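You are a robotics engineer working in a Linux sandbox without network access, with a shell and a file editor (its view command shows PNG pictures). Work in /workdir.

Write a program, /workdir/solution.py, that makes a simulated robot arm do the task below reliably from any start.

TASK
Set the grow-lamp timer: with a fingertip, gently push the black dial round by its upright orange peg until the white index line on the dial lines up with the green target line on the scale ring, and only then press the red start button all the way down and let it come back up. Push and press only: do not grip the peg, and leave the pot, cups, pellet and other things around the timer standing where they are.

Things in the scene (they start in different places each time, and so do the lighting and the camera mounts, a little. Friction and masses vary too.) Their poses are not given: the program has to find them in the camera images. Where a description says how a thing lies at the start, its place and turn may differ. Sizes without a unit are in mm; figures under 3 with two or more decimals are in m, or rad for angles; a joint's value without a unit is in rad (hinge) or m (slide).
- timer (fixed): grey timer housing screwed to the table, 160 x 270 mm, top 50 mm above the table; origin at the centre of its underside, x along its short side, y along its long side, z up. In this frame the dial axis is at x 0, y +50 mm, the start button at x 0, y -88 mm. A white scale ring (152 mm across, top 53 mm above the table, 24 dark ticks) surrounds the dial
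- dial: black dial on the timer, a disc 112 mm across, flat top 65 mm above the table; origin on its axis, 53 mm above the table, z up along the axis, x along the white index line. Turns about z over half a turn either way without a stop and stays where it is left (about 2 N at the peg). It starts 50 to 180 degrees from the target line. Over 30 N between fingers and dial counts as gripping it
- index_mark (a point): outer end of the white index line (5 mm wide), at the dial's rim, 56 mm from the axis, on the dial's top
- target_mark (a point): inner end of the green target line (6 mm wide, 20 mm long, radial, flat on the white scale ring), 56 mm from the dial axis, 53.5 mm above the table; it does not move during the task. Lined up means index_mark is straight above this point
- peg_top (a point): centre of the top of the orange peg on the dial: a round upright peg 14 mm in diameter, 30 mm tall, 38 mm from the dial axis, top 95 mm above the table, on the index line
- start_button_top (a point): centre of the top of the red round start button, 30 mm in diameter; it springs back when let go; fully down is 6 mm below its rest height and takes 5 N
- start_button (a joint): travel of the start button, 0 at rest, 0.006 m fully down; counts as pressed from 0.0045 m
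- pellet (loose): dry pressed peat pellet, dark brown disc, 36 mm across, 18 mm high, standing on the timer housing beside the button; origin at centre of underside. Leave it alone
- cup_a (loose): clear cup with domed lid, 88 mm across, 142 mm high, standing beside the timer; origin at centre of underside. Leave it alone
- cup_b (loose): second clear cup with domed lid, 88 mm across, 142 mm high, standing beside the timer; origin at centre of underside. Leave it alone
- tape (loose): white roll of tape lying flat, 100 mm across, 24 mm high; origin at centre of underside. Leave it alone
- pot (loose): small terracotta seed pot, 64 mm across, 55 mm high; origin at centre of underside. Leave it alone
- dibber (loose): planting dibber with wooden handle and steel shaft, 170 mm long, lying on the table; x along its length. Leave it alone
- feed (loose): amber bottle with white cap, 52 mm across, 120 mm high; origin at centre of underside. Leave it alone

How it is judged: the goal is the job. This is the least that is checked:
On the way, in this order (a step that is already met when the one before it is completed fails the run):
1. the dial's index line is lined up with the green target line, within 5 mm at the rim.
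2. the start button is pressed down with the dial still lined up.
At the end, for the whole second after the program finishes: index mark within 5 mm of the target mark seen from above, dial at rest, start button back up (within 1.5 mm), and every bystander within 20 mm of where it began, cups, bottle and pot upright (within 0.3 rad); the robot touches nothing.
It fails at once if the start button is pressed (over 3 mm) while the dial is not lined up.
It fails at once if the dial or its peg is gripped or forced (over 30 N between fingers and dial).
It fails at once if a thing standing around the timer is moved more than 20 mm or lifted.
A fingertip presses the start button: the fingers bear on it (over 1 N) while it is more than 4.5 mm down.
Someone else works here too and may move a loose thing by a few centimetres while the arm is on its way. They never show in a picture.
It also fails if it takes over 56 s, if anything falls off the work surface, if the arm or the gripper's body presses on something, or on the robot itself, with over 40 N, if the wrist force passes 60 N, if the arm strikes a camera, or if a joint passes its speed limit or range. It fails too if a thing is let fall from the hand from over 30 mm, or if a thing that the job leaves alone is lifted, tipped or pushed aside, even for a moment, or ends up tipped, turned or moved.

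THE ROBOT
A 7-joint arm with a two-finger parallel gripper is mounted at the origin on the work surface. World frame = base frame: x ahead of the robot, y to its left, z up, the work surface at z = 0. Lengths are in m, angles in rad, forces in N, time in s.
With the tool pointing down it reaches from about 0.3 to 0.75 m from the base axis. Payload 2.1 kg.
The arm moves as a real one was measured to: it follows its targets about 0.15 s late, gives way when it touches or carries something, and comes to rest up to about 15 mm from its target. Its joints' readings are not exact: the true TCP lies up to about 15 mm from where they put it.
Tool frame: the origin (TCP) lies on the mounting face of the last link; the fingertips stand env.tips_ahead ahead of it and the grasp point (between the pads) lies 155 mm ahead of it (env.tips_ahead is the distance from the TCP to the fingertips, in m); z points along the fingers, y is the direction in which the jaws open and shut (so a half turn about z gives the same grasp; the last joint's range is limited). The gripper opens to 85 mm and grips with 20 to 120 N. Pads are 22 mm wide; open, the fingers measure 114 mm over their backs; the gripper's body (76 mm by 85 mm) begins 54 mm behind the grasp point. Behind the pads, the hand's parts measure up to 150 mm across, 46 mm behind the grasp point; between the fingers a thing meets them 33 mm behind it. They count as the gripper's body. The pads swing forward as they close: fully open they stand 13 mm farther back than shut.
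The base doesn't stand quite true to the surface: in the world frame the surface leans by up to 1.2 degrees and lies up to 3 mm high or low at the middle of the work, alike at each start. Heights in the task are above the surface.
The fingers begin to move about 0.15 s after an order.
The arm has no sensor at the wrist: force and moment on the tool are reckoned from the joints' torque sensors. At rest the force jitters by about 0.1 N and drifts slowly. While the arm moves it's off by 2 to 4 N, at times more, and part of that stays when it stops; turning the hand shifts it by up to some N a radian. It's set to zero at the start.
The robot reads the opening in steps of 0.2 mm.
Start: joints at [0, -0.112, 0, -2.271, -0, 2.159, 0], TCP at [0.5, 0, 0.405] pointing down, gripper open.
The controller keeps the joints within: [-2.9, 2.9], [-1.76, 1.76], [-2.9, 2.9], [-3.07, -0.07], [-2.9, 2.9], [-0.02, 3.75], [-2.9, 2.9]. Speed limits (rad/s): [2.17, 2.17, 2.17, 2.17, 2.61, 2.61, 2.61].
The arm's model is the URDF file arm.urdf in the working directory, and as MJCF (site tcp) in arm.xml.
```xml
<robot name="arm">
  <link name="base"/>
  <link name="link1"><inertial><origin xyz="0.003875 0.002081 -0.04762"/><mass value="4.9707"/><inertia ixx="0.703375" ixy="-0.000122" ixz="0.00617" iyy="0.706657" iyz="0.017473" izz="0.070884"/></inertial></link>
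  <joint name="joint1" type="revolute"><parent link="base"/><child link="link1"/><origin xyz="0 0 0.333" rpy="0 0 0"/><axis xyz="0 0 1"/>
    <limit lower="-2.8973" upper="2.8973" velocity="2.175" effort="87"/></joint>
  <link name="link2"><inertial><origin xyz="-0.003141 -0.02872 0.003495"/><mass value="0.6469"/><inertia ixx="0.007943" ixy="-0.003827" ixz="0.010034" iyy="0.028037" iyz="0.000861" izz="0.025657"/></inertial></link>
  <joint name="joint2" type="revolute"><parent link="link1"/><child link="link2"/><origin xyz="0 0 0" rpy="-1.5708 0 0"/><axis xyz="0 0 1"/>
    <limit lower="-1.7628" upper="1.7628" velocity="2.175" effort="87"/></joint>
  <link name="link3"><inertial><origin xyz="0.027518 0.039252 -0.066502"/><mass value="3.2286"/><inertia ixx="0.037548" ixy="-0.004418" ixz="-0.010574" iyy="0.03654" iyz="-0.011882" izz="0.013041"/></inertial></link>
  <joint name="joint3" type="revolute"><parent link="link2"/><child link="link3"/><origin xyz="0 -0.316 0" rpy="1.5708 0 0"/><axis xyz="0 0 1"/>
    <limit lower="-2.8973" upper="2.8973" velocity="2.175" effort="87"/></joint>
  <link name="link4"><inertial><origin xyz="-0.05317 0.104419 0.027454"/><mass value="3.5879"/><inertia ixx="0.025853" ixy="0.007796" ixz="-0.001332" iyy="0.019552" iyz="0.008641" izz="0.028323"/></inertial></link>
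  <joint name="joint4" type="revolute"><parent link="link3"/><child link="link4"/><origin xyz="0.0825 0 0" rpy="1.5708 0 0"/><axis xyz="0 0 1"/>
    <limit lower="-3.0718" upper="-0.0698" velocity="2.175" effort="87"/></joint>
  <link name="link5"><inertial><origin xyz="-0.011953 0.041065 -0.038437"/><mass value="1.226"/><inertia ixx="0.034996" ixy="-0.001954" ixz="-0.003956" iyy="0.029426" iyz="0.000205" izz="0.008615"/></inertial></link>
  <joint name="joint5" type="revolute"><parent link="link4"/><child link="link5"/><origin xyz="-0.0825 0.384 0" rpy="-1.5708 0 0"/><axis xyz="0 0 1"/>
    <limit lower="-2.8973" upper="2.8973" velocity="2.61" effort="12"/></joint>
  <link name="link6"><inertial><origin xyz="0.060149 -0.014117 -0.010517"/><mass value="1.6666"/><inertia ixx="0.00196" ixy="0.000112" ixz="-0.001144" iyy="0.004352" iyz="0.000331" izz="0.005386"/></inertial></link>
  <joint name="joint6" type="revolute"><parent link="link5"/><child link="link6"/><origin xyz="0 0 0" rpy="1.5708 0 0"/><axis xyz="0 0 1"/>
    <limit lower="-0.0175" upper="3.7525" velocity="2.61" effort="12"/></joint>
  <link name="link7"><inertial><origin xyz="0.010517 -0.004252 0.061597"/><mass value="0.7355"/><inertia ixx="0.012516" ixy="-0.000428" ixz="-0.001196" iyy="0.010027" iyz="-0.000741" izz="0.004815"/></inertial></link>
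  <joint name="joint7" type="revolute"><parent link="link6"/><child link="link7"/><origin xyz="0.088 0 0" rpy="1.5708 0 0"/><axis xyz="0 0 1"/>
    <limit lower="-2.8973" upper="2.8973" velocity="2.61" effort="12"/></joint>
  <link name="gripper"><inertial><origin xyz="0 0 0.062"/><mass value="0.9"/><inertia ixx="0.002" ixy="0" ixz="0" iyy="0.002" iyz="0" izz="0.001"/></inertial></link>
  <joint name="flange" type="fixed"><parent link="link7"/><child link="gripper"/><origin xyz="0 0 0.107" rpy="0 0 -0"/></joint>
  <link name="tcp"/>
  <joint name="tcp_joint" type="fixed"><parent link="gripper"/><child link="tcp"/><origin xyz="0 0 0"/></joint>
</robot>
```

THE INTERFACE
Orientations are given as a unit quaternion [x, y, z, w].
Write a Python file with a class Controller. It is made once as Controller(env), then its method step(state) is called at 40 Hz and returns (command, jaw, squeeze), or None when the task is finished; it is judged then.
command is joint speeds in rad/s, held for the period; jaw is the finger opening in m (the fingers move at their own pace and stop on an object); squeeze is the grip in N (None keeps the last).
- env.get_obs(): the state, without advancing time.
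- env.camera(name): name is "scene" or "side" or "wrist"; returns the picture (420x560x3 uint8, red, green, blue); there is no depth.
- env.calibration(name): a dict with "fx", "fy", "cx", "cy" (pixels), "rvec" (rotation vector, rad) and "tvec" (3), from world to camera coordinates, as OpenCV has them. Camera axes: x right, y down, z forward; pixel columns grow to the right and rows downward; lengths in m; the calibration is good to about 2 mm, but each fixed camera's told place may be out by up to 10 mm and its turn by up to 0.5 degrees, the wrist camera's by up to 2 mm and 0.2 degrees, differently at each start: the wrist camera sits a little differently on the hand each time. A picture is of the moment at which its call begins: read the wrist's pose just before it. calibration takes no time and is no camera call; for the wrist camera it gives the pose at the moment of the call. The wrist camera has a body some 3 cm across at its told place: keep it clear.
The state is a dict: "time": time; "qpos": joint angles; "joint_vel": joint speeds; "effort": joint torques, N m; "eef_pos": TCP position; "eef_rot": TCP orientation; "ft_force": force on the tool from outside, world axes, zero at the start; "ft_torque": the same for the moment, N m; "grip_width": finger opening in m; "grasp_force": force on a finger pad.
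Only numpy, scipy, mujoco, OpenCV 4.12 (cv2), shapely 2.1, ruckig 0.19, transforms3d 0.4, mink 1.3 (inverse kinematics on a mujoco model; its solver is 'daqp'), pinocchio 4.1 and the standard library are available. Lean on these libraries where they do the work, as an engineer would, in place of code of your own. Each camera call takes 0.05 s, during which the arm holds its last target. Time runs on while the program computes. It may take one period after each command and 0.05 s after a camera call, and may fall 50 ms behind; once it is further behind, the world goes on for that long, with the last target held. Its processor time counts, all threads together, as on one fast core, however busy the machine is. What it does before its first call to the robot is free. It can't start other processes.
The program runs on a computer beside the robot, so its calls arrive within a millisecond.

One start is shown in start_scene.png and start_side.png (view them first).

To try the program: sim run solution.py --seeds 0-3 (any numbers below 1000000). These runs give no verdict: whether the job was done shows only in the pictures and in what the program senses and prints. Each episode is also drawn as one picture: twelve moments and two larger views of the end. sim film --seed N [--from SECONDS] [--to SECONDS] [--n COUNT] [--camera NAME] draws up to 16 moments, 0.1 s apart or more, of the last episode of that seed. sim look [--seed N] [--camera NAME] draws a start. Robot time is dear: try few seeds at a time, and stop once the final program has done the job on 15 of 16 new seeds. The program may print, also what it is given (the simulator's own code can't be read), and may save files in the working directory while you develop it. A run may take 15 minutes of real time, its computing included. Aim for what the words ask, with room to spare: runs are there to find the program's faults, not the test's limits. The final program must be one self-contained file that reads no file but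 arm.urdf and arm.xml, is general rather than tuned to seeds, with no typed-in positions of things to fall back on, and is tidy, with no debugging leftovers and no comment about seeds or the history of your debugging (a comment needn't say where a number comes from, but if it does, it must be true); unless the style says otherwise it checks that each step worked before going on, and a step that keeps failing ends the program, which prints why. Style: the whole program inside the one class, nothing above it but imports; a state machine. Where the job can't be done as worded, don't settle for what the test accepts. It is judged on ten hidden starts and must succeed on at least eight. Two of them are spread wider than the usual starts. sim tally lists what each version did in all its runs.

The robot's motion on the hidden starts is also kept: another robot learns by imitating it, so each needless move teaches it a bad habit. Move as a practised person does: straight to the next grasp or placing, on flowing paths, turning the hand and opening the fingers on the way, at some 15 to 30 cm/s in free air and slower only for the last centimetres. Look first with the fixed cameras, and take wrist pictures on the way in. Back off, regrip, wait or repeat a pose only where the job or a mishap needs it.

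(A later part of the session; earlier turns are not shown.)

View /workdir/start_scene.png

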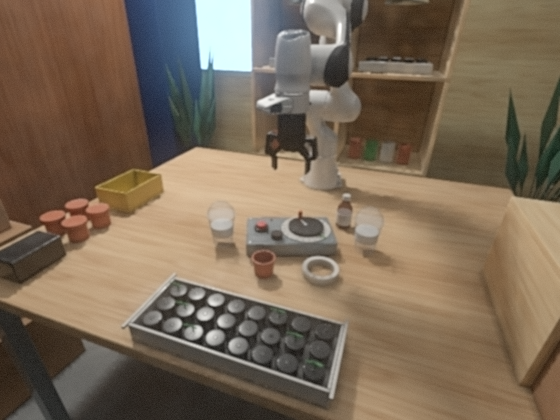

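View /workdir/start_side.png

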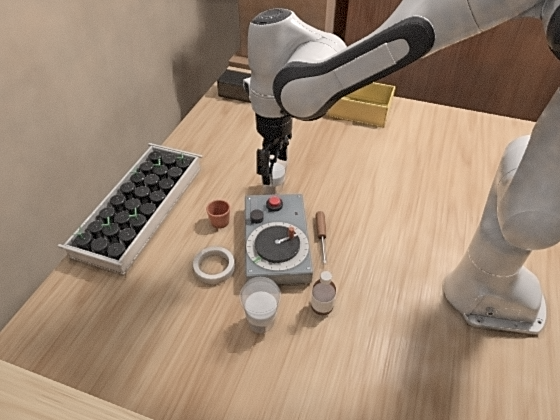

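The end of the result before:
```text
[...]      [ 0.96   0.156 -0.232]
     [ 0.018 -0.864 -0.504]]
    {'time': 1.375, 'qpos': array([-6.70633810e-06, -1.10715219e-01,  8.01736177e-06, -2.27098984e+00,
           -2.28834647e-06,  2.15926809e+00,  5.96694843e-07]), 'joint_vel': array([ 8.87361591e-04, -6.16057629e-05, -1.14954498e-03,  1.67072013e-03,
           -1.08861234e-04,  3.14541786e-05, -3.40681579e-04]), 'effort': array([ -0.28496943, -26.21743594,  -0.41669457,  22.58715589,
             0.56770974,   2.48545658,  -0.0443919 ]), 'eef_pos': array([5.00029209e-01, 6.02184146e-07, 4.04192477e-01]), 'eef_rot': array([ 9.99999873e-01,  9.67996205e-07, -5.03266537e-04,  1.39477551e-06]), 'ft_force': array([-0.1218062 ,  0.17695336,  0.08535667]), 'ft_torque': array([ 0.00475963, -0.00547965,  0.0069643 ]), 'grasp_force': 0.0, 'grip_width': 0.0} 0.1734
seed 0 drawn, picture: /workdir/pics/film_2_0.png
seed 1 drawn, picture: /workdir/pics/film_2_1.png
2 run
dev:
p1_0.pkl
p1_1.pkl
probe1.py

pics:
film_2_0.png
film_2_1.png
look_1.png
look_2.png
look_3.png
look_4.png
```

```bash
cd /workdir && cat > dev/v.py <<'E'
import pickle,cv2,numpy as np
ims=[]
for i in (0,1):
    d=pickle.load(open(f'dev/p1_{i}.pkl','rb'))
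    ims.append(np.hstack([cv2.resize(d[k][2],None,fx=1.6,fy=1.6,interpolation=cv2.INTER_CUBIC) for k in ('bwrist','bside')]))
cv2.imwrite('dev/o.png',np.vstack(ims)[...,::-1])
E
python dev/v.py
```

View /workdir/dev/o.png

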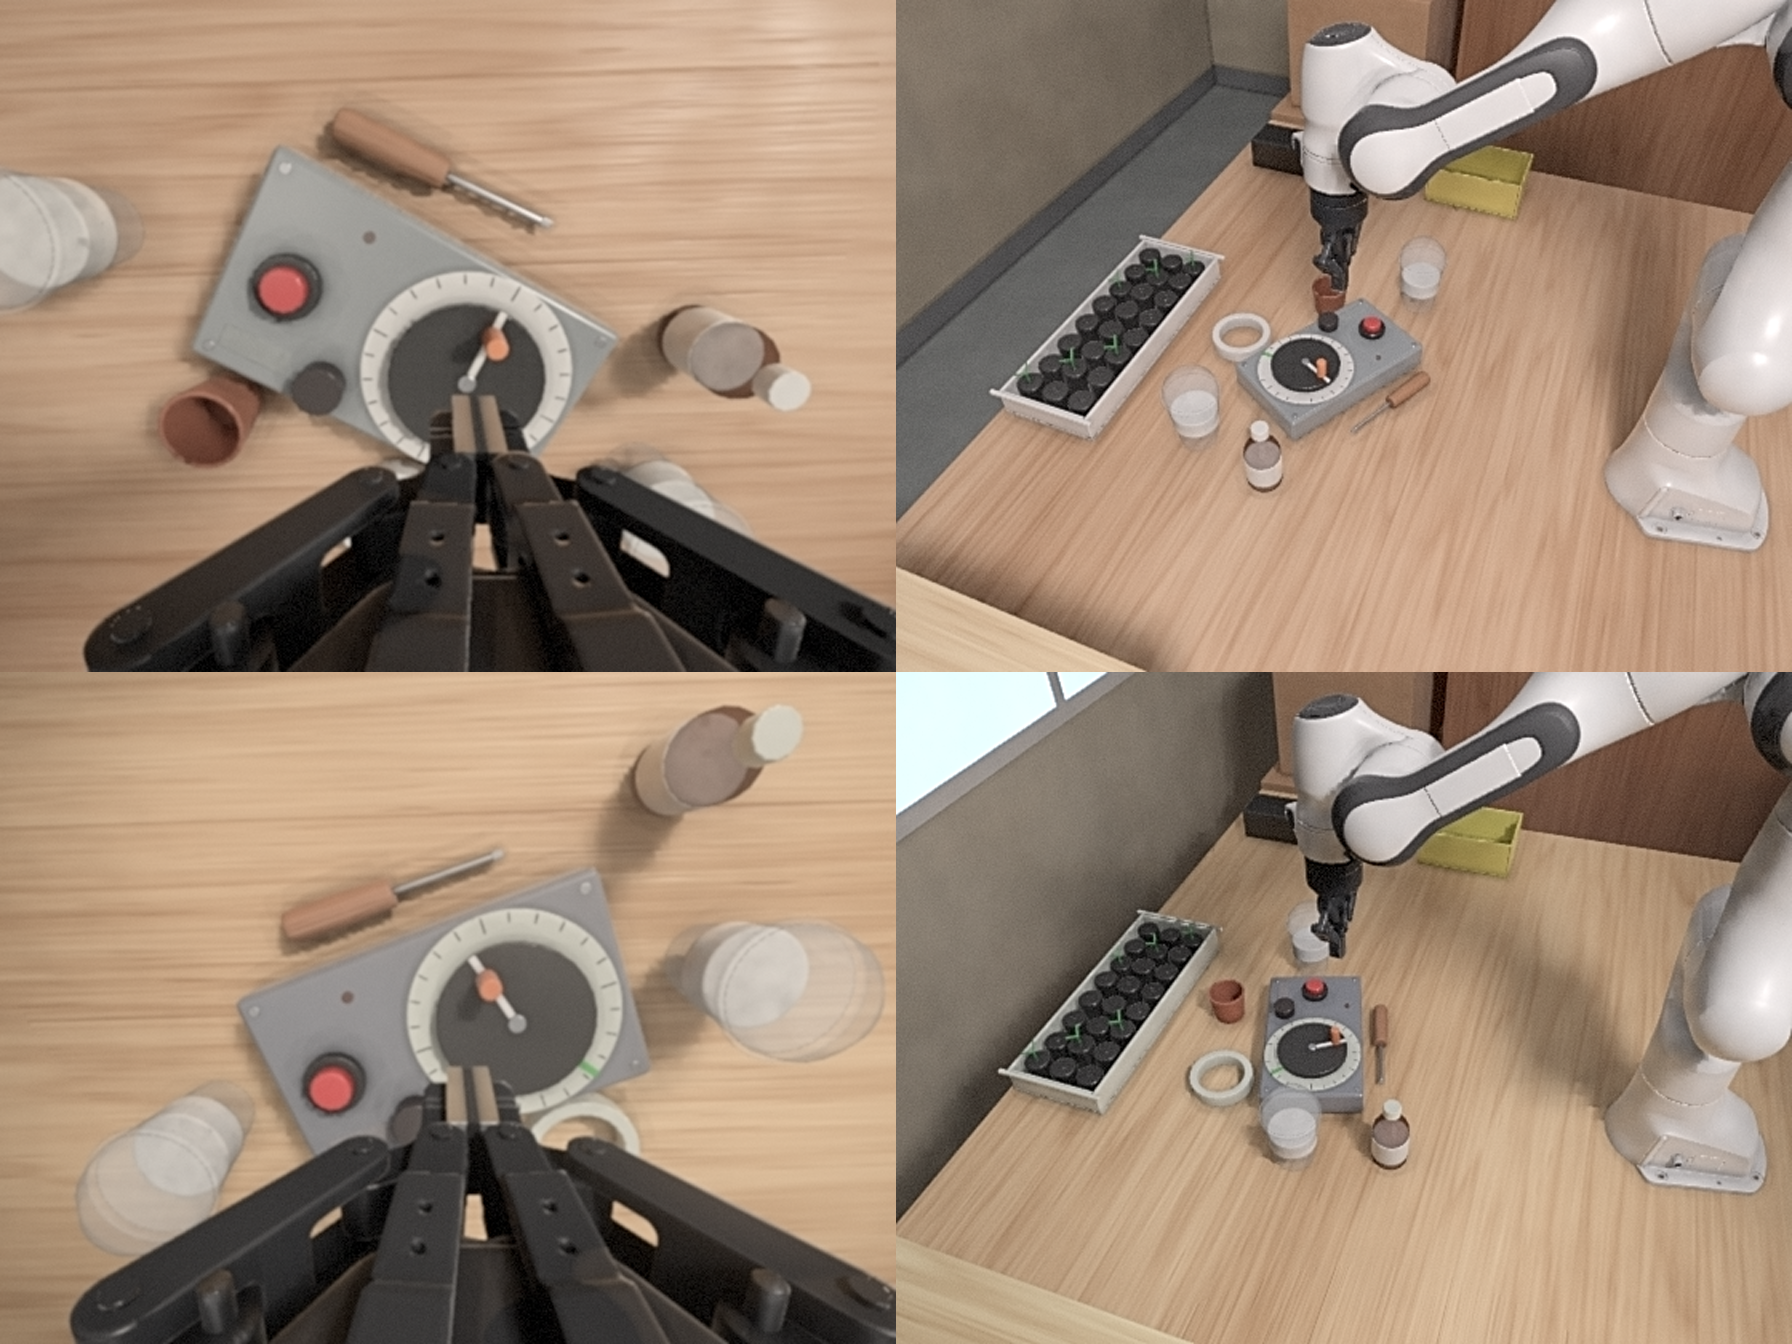

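```bash
cd /workdir && mkdir -p dev/looks && for s in $(seq 0 23); do p=$(sim look --seed $s --camera wrist | awk '{print $2}'); mv $p dev/looks/w$s.png; done; for s in $(seq 0 11); do p=$(sim look --seed $s --camera side | awk '{print $2}'); mv $p dev/looks/s$s.png; done
python - <<'E'
import cv2,numpy as np
def sheet(fs,c,f,o):
    ims=[cv2.resize(cv2.imread(x),None,fx=f,fy=f,interpolation=cv2.INTER_AREA) for x in fs]
    cv2.imwrite(o,np.vstack([np.hstack(ims[i:i+c]) for i in range(0,len(ims),c)]))
sheet([f'dev/looks/w{i}.png' for i in range(24)],4,0.75,'dev/o.png')
sheet([f'dev/looks/s{i}.png' for i in range(12)],4,0.85,'dev/o2.png')
E
```

View /workdir/dev/o.png

View /workdir/dev/o2.png

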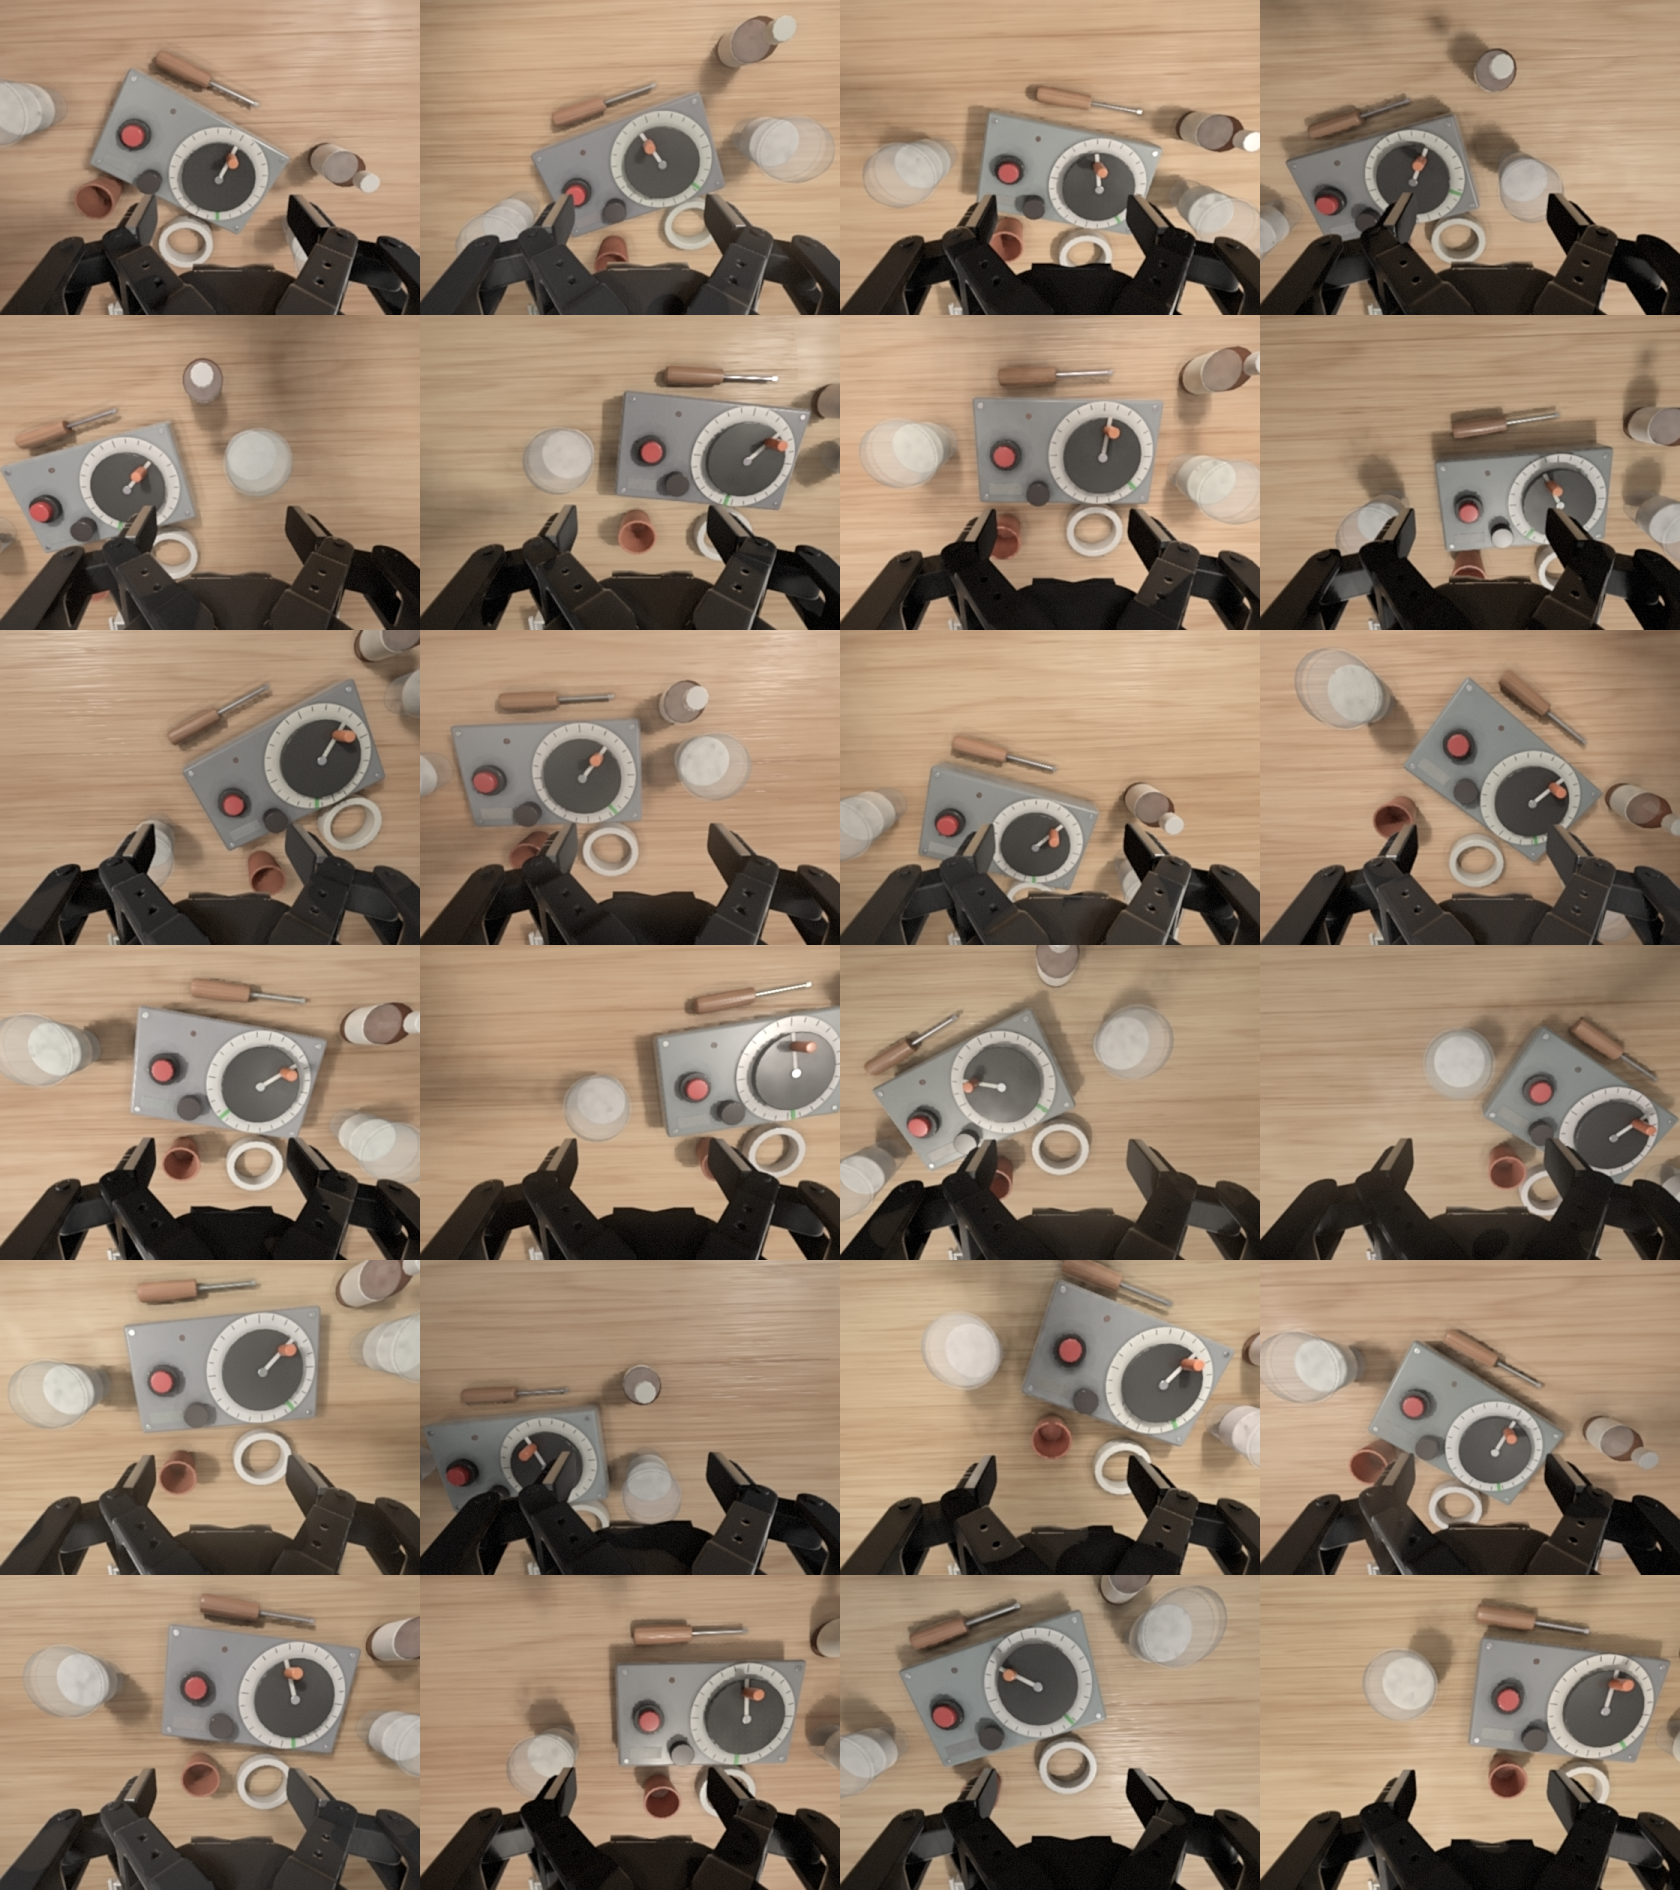

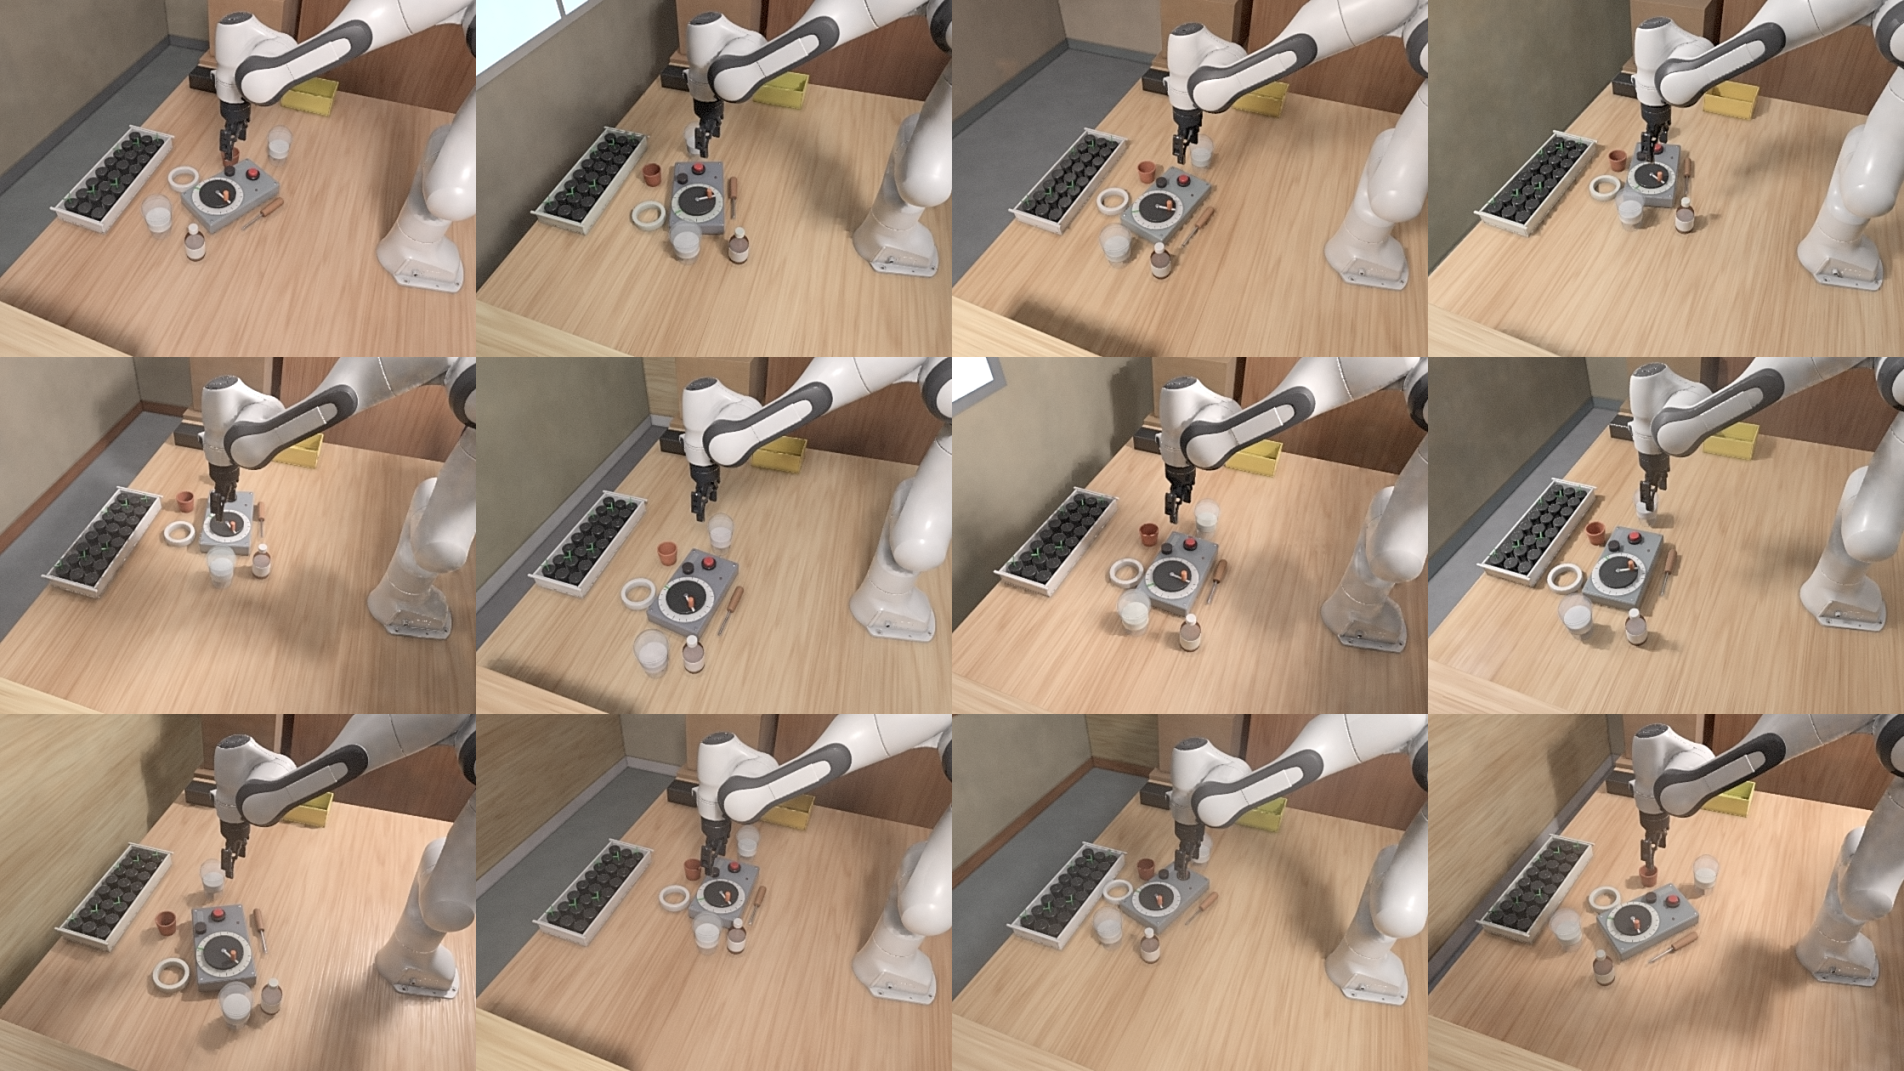

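```bash
cd /workdir && cat > dev/probe2.py <<'E'
import numpy as np, cv2, pickle, os, mujoco
from scipy.spatial.transform import Rotation as Ro
class Controller:
    def __init__(s, env):
        s.env=env; s.m=mujoco.MjModel.from_xml_path('arm.xml'); s.d=mujoco.MjData(s.m); s.q=None; s.log=[]; s.pics=[]; s.t=0; s.next=0
    def ref(s,t):
        sm=lambda a,b:(lambda u:u**3*(10-15*u+6*u*u))(np.clip((t-a)/(b-a),0,1))
        p=np.array([0.5,0,0.404])+sm(0,.8)*np.array([-.04,0.03,-.06])
        a=np.pi*sm(1.5,4.5)
        p+=0.04*np.array([1-np.cos(a),np.sin(a),0])
        p[1]-=0.01*np.clip(t-5.2,0,2)
        p[1]+=0.03*sm(7.8,8.3)
        yaw=-1.2*sm(9,10)+2.4*sm(10.6,12.2)
        return p,yaw
    def step(s,st):
        if s.q is None:
            s.q=st['qpos'].copy()
            for n in ('side','scene'): s.pics.append((n,st,s.env.calibration(n),s.env.camera(n)))
        if s.t>13:
            n=len([f for f in os.listdir('dev') if f.startswith('p2_')])
            pickle.dump((s.log,s.pics),open(f'dev/p2_{n}.pkl','wb')); return None
        if any(abs(s.t-x)<.01 for x in (0,.4,1.3,3,5,8.9,9.5,10.5,12.9)):
            s.pics.append(('wrist',s.env.get_obs(),s.env.calibration('wrist'),s.env.camera('wrist')))
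        s.t+=.025
        p,yaw=s.ref(s.t); R=Ro.from_euler('z',yaw).as_matrix()@np.diag([1,-1,-1.])
        s.d.qpos[:]=s.q; mujoco.mj_kinematics(s.m,s.d); mujoco.mj_comPos(s.m,s.d)
        J=np.zeros((6,7)); mujoco.mj_jacSite(s.m,s.d,J[:3],J[3:],0)
        e=np.r_[p-s.d.site_xpos[0],Ro.from_matrix(R@s.d.site_xmat[0].reshape(3,3).T).as_rotvec()]
        dq=np.linalg.pinv(J)@e
        s.log.append(dict(st=st,q=s.q.copy(),p=s.d.site_xpos[0].copy(),yaw=yaw))
        s.q+=dq
        return dq/.025,0.0,20
E
sim run dev/probe2.py --seeds 2; python -c "import matplotlib; print(matplotlib.__version__)"
```

```text
seed 2: ran (14.85 s)
  peaks (forces smoothed over 0.04 s; joint_speed as a share of its limit): {'wrist_N': 1.36, 'joint_speed': 0.86}
seed 2 drawn, picture: /workdir/pics/film_3_2.png
1 run
Traceback (most recent call last):
  File "<string>", line 1, in <module>
    import matplotlib; print(matplotlib.__version__)
    ^^^^^^^^^^^^^^^^^
ModuleNotFoundError: No module named 'matplotlib'
```

```bash
cd /workdir && cat > dev/plot.py <<'E'
import cv2,numpy as np
def plot(panels,out,W=1500,H=260):
    ims=[]
    cols=[(0,0,220),(0,150,0),(220,0,0),(0,160,200),(160,0,160),(100,100,100),(0,0,0)]
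    for name,t,Y in panels:
        Y=np.asarray(Y,float); Y=Y.reshape(len(t),-1); t=np.asarray(t)
        im=np.full((H,W,3),255,np.uint8); lo,hi=np.nanmin(Y),np.nanmax(Y); hi+=1e-9
        X=lambda x:50+(x-t[0])/(t[-1]-t[0])*(W-60); V=lambda y:H-15-(y-lo)/(hi-lo)*(H-35)
        st=10**np.floor(np.log10((hi-lo)/2)); st*= 2 if (hi-lo)/st>10 else 1
        for y in np.arange(np.ceil(lo/st)*st,hi,st):
            cv2.line(im,(50,int(V(y))),(W,int(V(y))),(220,)*3); cv2.putText(im,f'{y:.3g}',(2,int(V(y))+4),0,.4,(0,0,0))
        for x in np.arange(np.ceil(t[0]),t[-1]):
            cv2.line(im,(int(X(x)),0),(int(X(x)),H),(220,)*3); cv2.putText(im,f'{x:g}',(int(X(x)),H-3),0,.4,(0,0,0))
        for k in range(Y.shape[1]):
            ok=np.isfinite(Y[:,k]); cv2.polylines(im,[np.c_[X(t[ok]),V(Y[ok,k])].astype(np.int32)],False,cols[k],1,cv2.LINE_AA)
        cv2.putText(im,name,(60,14),0,.5,(0,0,0)); ims.append(im)
    cv2.imwrite(out,np.vstack(ims))
E
cat > dev/a2.py <<'E'
import pickle,numpy as np,cv2
from plot import plot
log,pics=pickle.load(open('dev/p2_0.pkl','rb'))
t=np.array([l['st']['time'] for l in log]); P=np.array([l['st']['eef_pos'] for l in log]); C=np.array([l['p'] for l in log])
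Q=np.array([l['st']['qpos'] for l in log]); QC=np.array([l['q'] for l in log]); F=np.array([l['st']['ft_force'] for l in log])
lag=lambda A,d:np.array([np.interp(t-d,t,a) for a in A.T]).T
plot([('pos',t,1e3*np.c_[P-P[0],C-P[0]]),('err vs lagged',t,1e3*(P-lag(C,.15))),('q err lagged mrad',t,1e3*(Q-lag(QC,.15))),('q',t,(Q-Q[0])[:,:6]),('F',t,F)],'dev/o.png')
w=[p[3] for p in pics if p[0]=='wrist']
cv2.imwrite('dev/o2.png',np.vstack([np.hstack(w[i:i+3]) for i in (0,3,6)])[...,::-1])
print(np.diff(t).round(3)[:30])
E
python dev/a2.py
```

View /workdir/dev/o.png

View /workdir/dev/o2.png

```text
[0.175 0.025 0.025 0.025 0.025 0.025 0.025 0.025 0.025 0.025 0.025 0.025
 0.025 0.025 0.025 0.025 0.075 0.025 0.025 0.025 0.025 0.025 0.025 0.025
 0.025 0.025 0.025 0.025 0.025 0.025]
```

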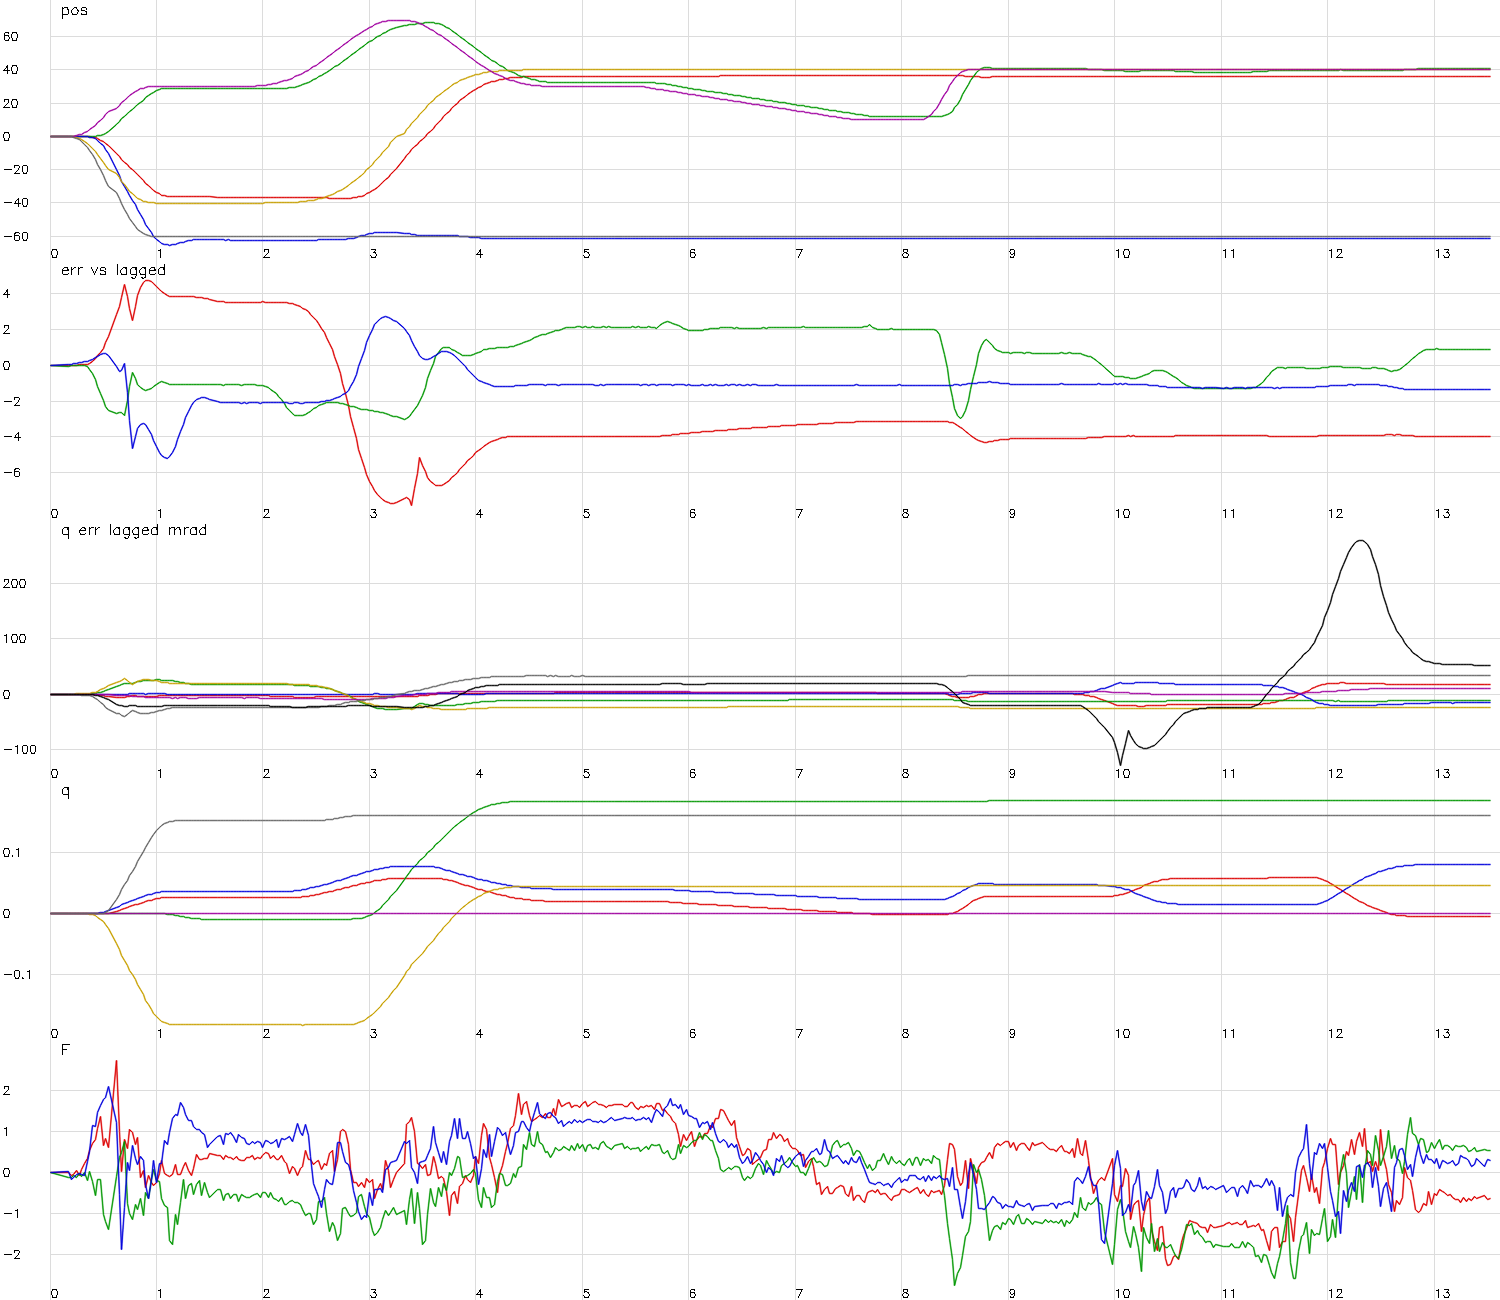

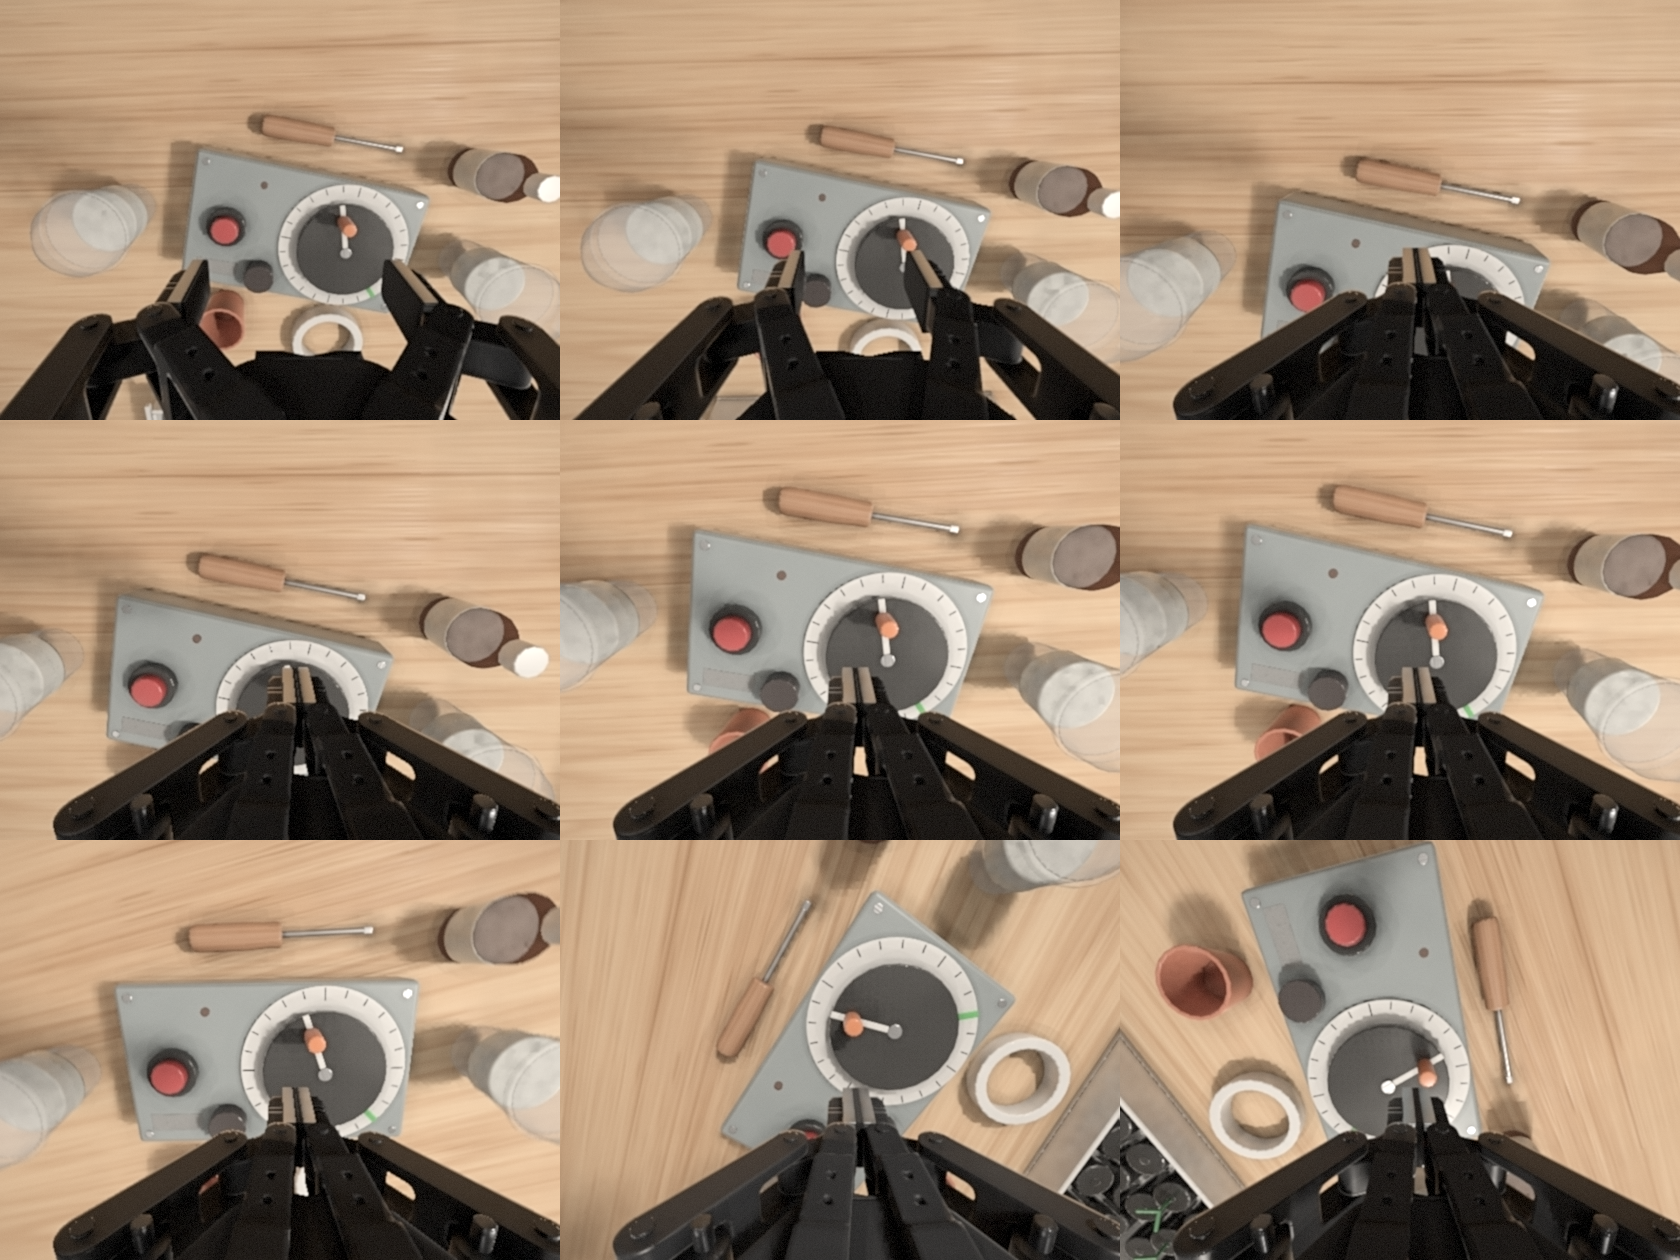

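```bash
cd /workdir && cat > dev/armsim.py <<'E'
import numpy as np, mujoco
KQ=np.array([40,30,50,25,35,25,10.]); DQ=np.array([4,6,5,5,3,2,1.])
class Arm:
    def __init__(s,p,q0):
        s.m=mujoco.MjModel.from_xml_path('/workdir/arm.xml'); s.m.opt.gravity[:]=0; s.m.opt.timestep=0.0025; s.m.opt.integrator=3
        s.d=mujoco.MjData(s.m); s.d.qpos[:]=q0; s.p=p
        s.m.dof_frictionloss[:]=p[:7]; s.m.dof_damping[:]=p[7:14]; s.m.dof_solimp[:,:2]=0.999; s.m.dof_solref[:,0]=0.005
        s.kx=np.repeat([p[14],p[15]],3); s.dx=np.repeat([p[16],p[17]],3); s.delay=p[18]; s.kq=KQ*p[19]
        s.J=np.zeros((6,7)); s.T=[-1,0]; s.Q=[q0.copy(),q0.copy()]; s.F=np.zeros(3); mujoco.mj_forward(s.m,s.d)
    def run(s,qt,dur):
        s.T.append(s.d.time+dur); s.Q.append(qt.copy()); T=np.array(s.T[-9:]); Q=np.array(s.Q[-9:])
        n=round(dur/0.0025); ts=s.d.time+np.arange(n)*0.0025-s.delay
        qs=np.array([np.interp(ts,T,c) for c in Q.T]).T
        mujoco.mj_jacSite(s.m,s.d,s.J[:3],s.J[3:],0); J=s.J
        K=np.diag(s.kq)+J.T@(s.kx[:,None]*J); D=J.T@(s.dx[:,None]*J); ext=J[:3].T@s.F
        for q in qs:
            s.d.qfrc_applied[:]=K@(q-s.d.qpos)-D@s.d.qvel+ext; mujoco.mj_step(s.m,s.d)
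E
cat > dev/fit.py <<'E'
import pickle,numpy as np
from armsim import *
from plot import plot
from scipy.optimize import least_squares
log,pics=pickle.load(open('dev/p2_0.pkl','rb'))
t=np.array([l['st']['time'] for l in log]); Q=np.array([l['st']['qpos'] for l in log]); QC=np.array([l['q'] for l in log]); P=np.array([l['st']['eef_pos'] for l in log])
def sim(p):
    a=Arm(p,Q[0]); o=[np.r_[Q[0],P[0]]]
    for i in range(1,len(t)):
        dt=t[i]-t[i-1]
        if dt>.03: a.run(QC[i-1],dt-.025)
        a.run(QC[i],.025); o.append(np.r_[a.d.qpos,a.d.site_xpos[0]])
    return np.array(o)
w=np.r_[1,1,1,1,1,1,.3,5,5,5]
p0=np.r_[1,1,1,1,.8,.6,.4,DQ,750,15,37,2,.03,1]
f=lambda x:np.r_[((sim(p0*np.exp(np.r_[x,0]))-np.c_[Q,P])*w).ravel()*1e3,x*3]
r=least_squares(f,np.zeros(19)+1e-9,jac=lambda x:(lambda f0:np.array([(f(x+.02*e)-f0)/.02 for e in np.eye(19)]).T)(f(x)),max_nfev=25)
p=p0*np.exp(np.r_[r.x,0]); print(p.round(3),np.sqrt(np.mean(r.fun**2))); np.save('dev/arm_p.npy',p)
o=sim(p); plot([('q resid',t,1e3*(o[:,:7]-Q)),('p resid',t,1e3*(o[:,7:]-P))],'dev/o.png')
E
time python dev/fit.py
```

View /workdir/dev/o.png

```text
[1.0e+00 1.0e+00 1.0e+00 1.0e+00 8.0e-01 6.0e-01 4.0e-01 4.0e+00 6.0e+00
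 5.0e+00 5.0e+00 3.0e+00 2.0e+00 1.0e+00 7.5e+02 1.5e+01 3.7e+01 2.0e+00
 3.0e-02 1.0e+00] 6.622445498697759

real	0m3.204s
user	0m4.020s
sys	0m0.076s
```

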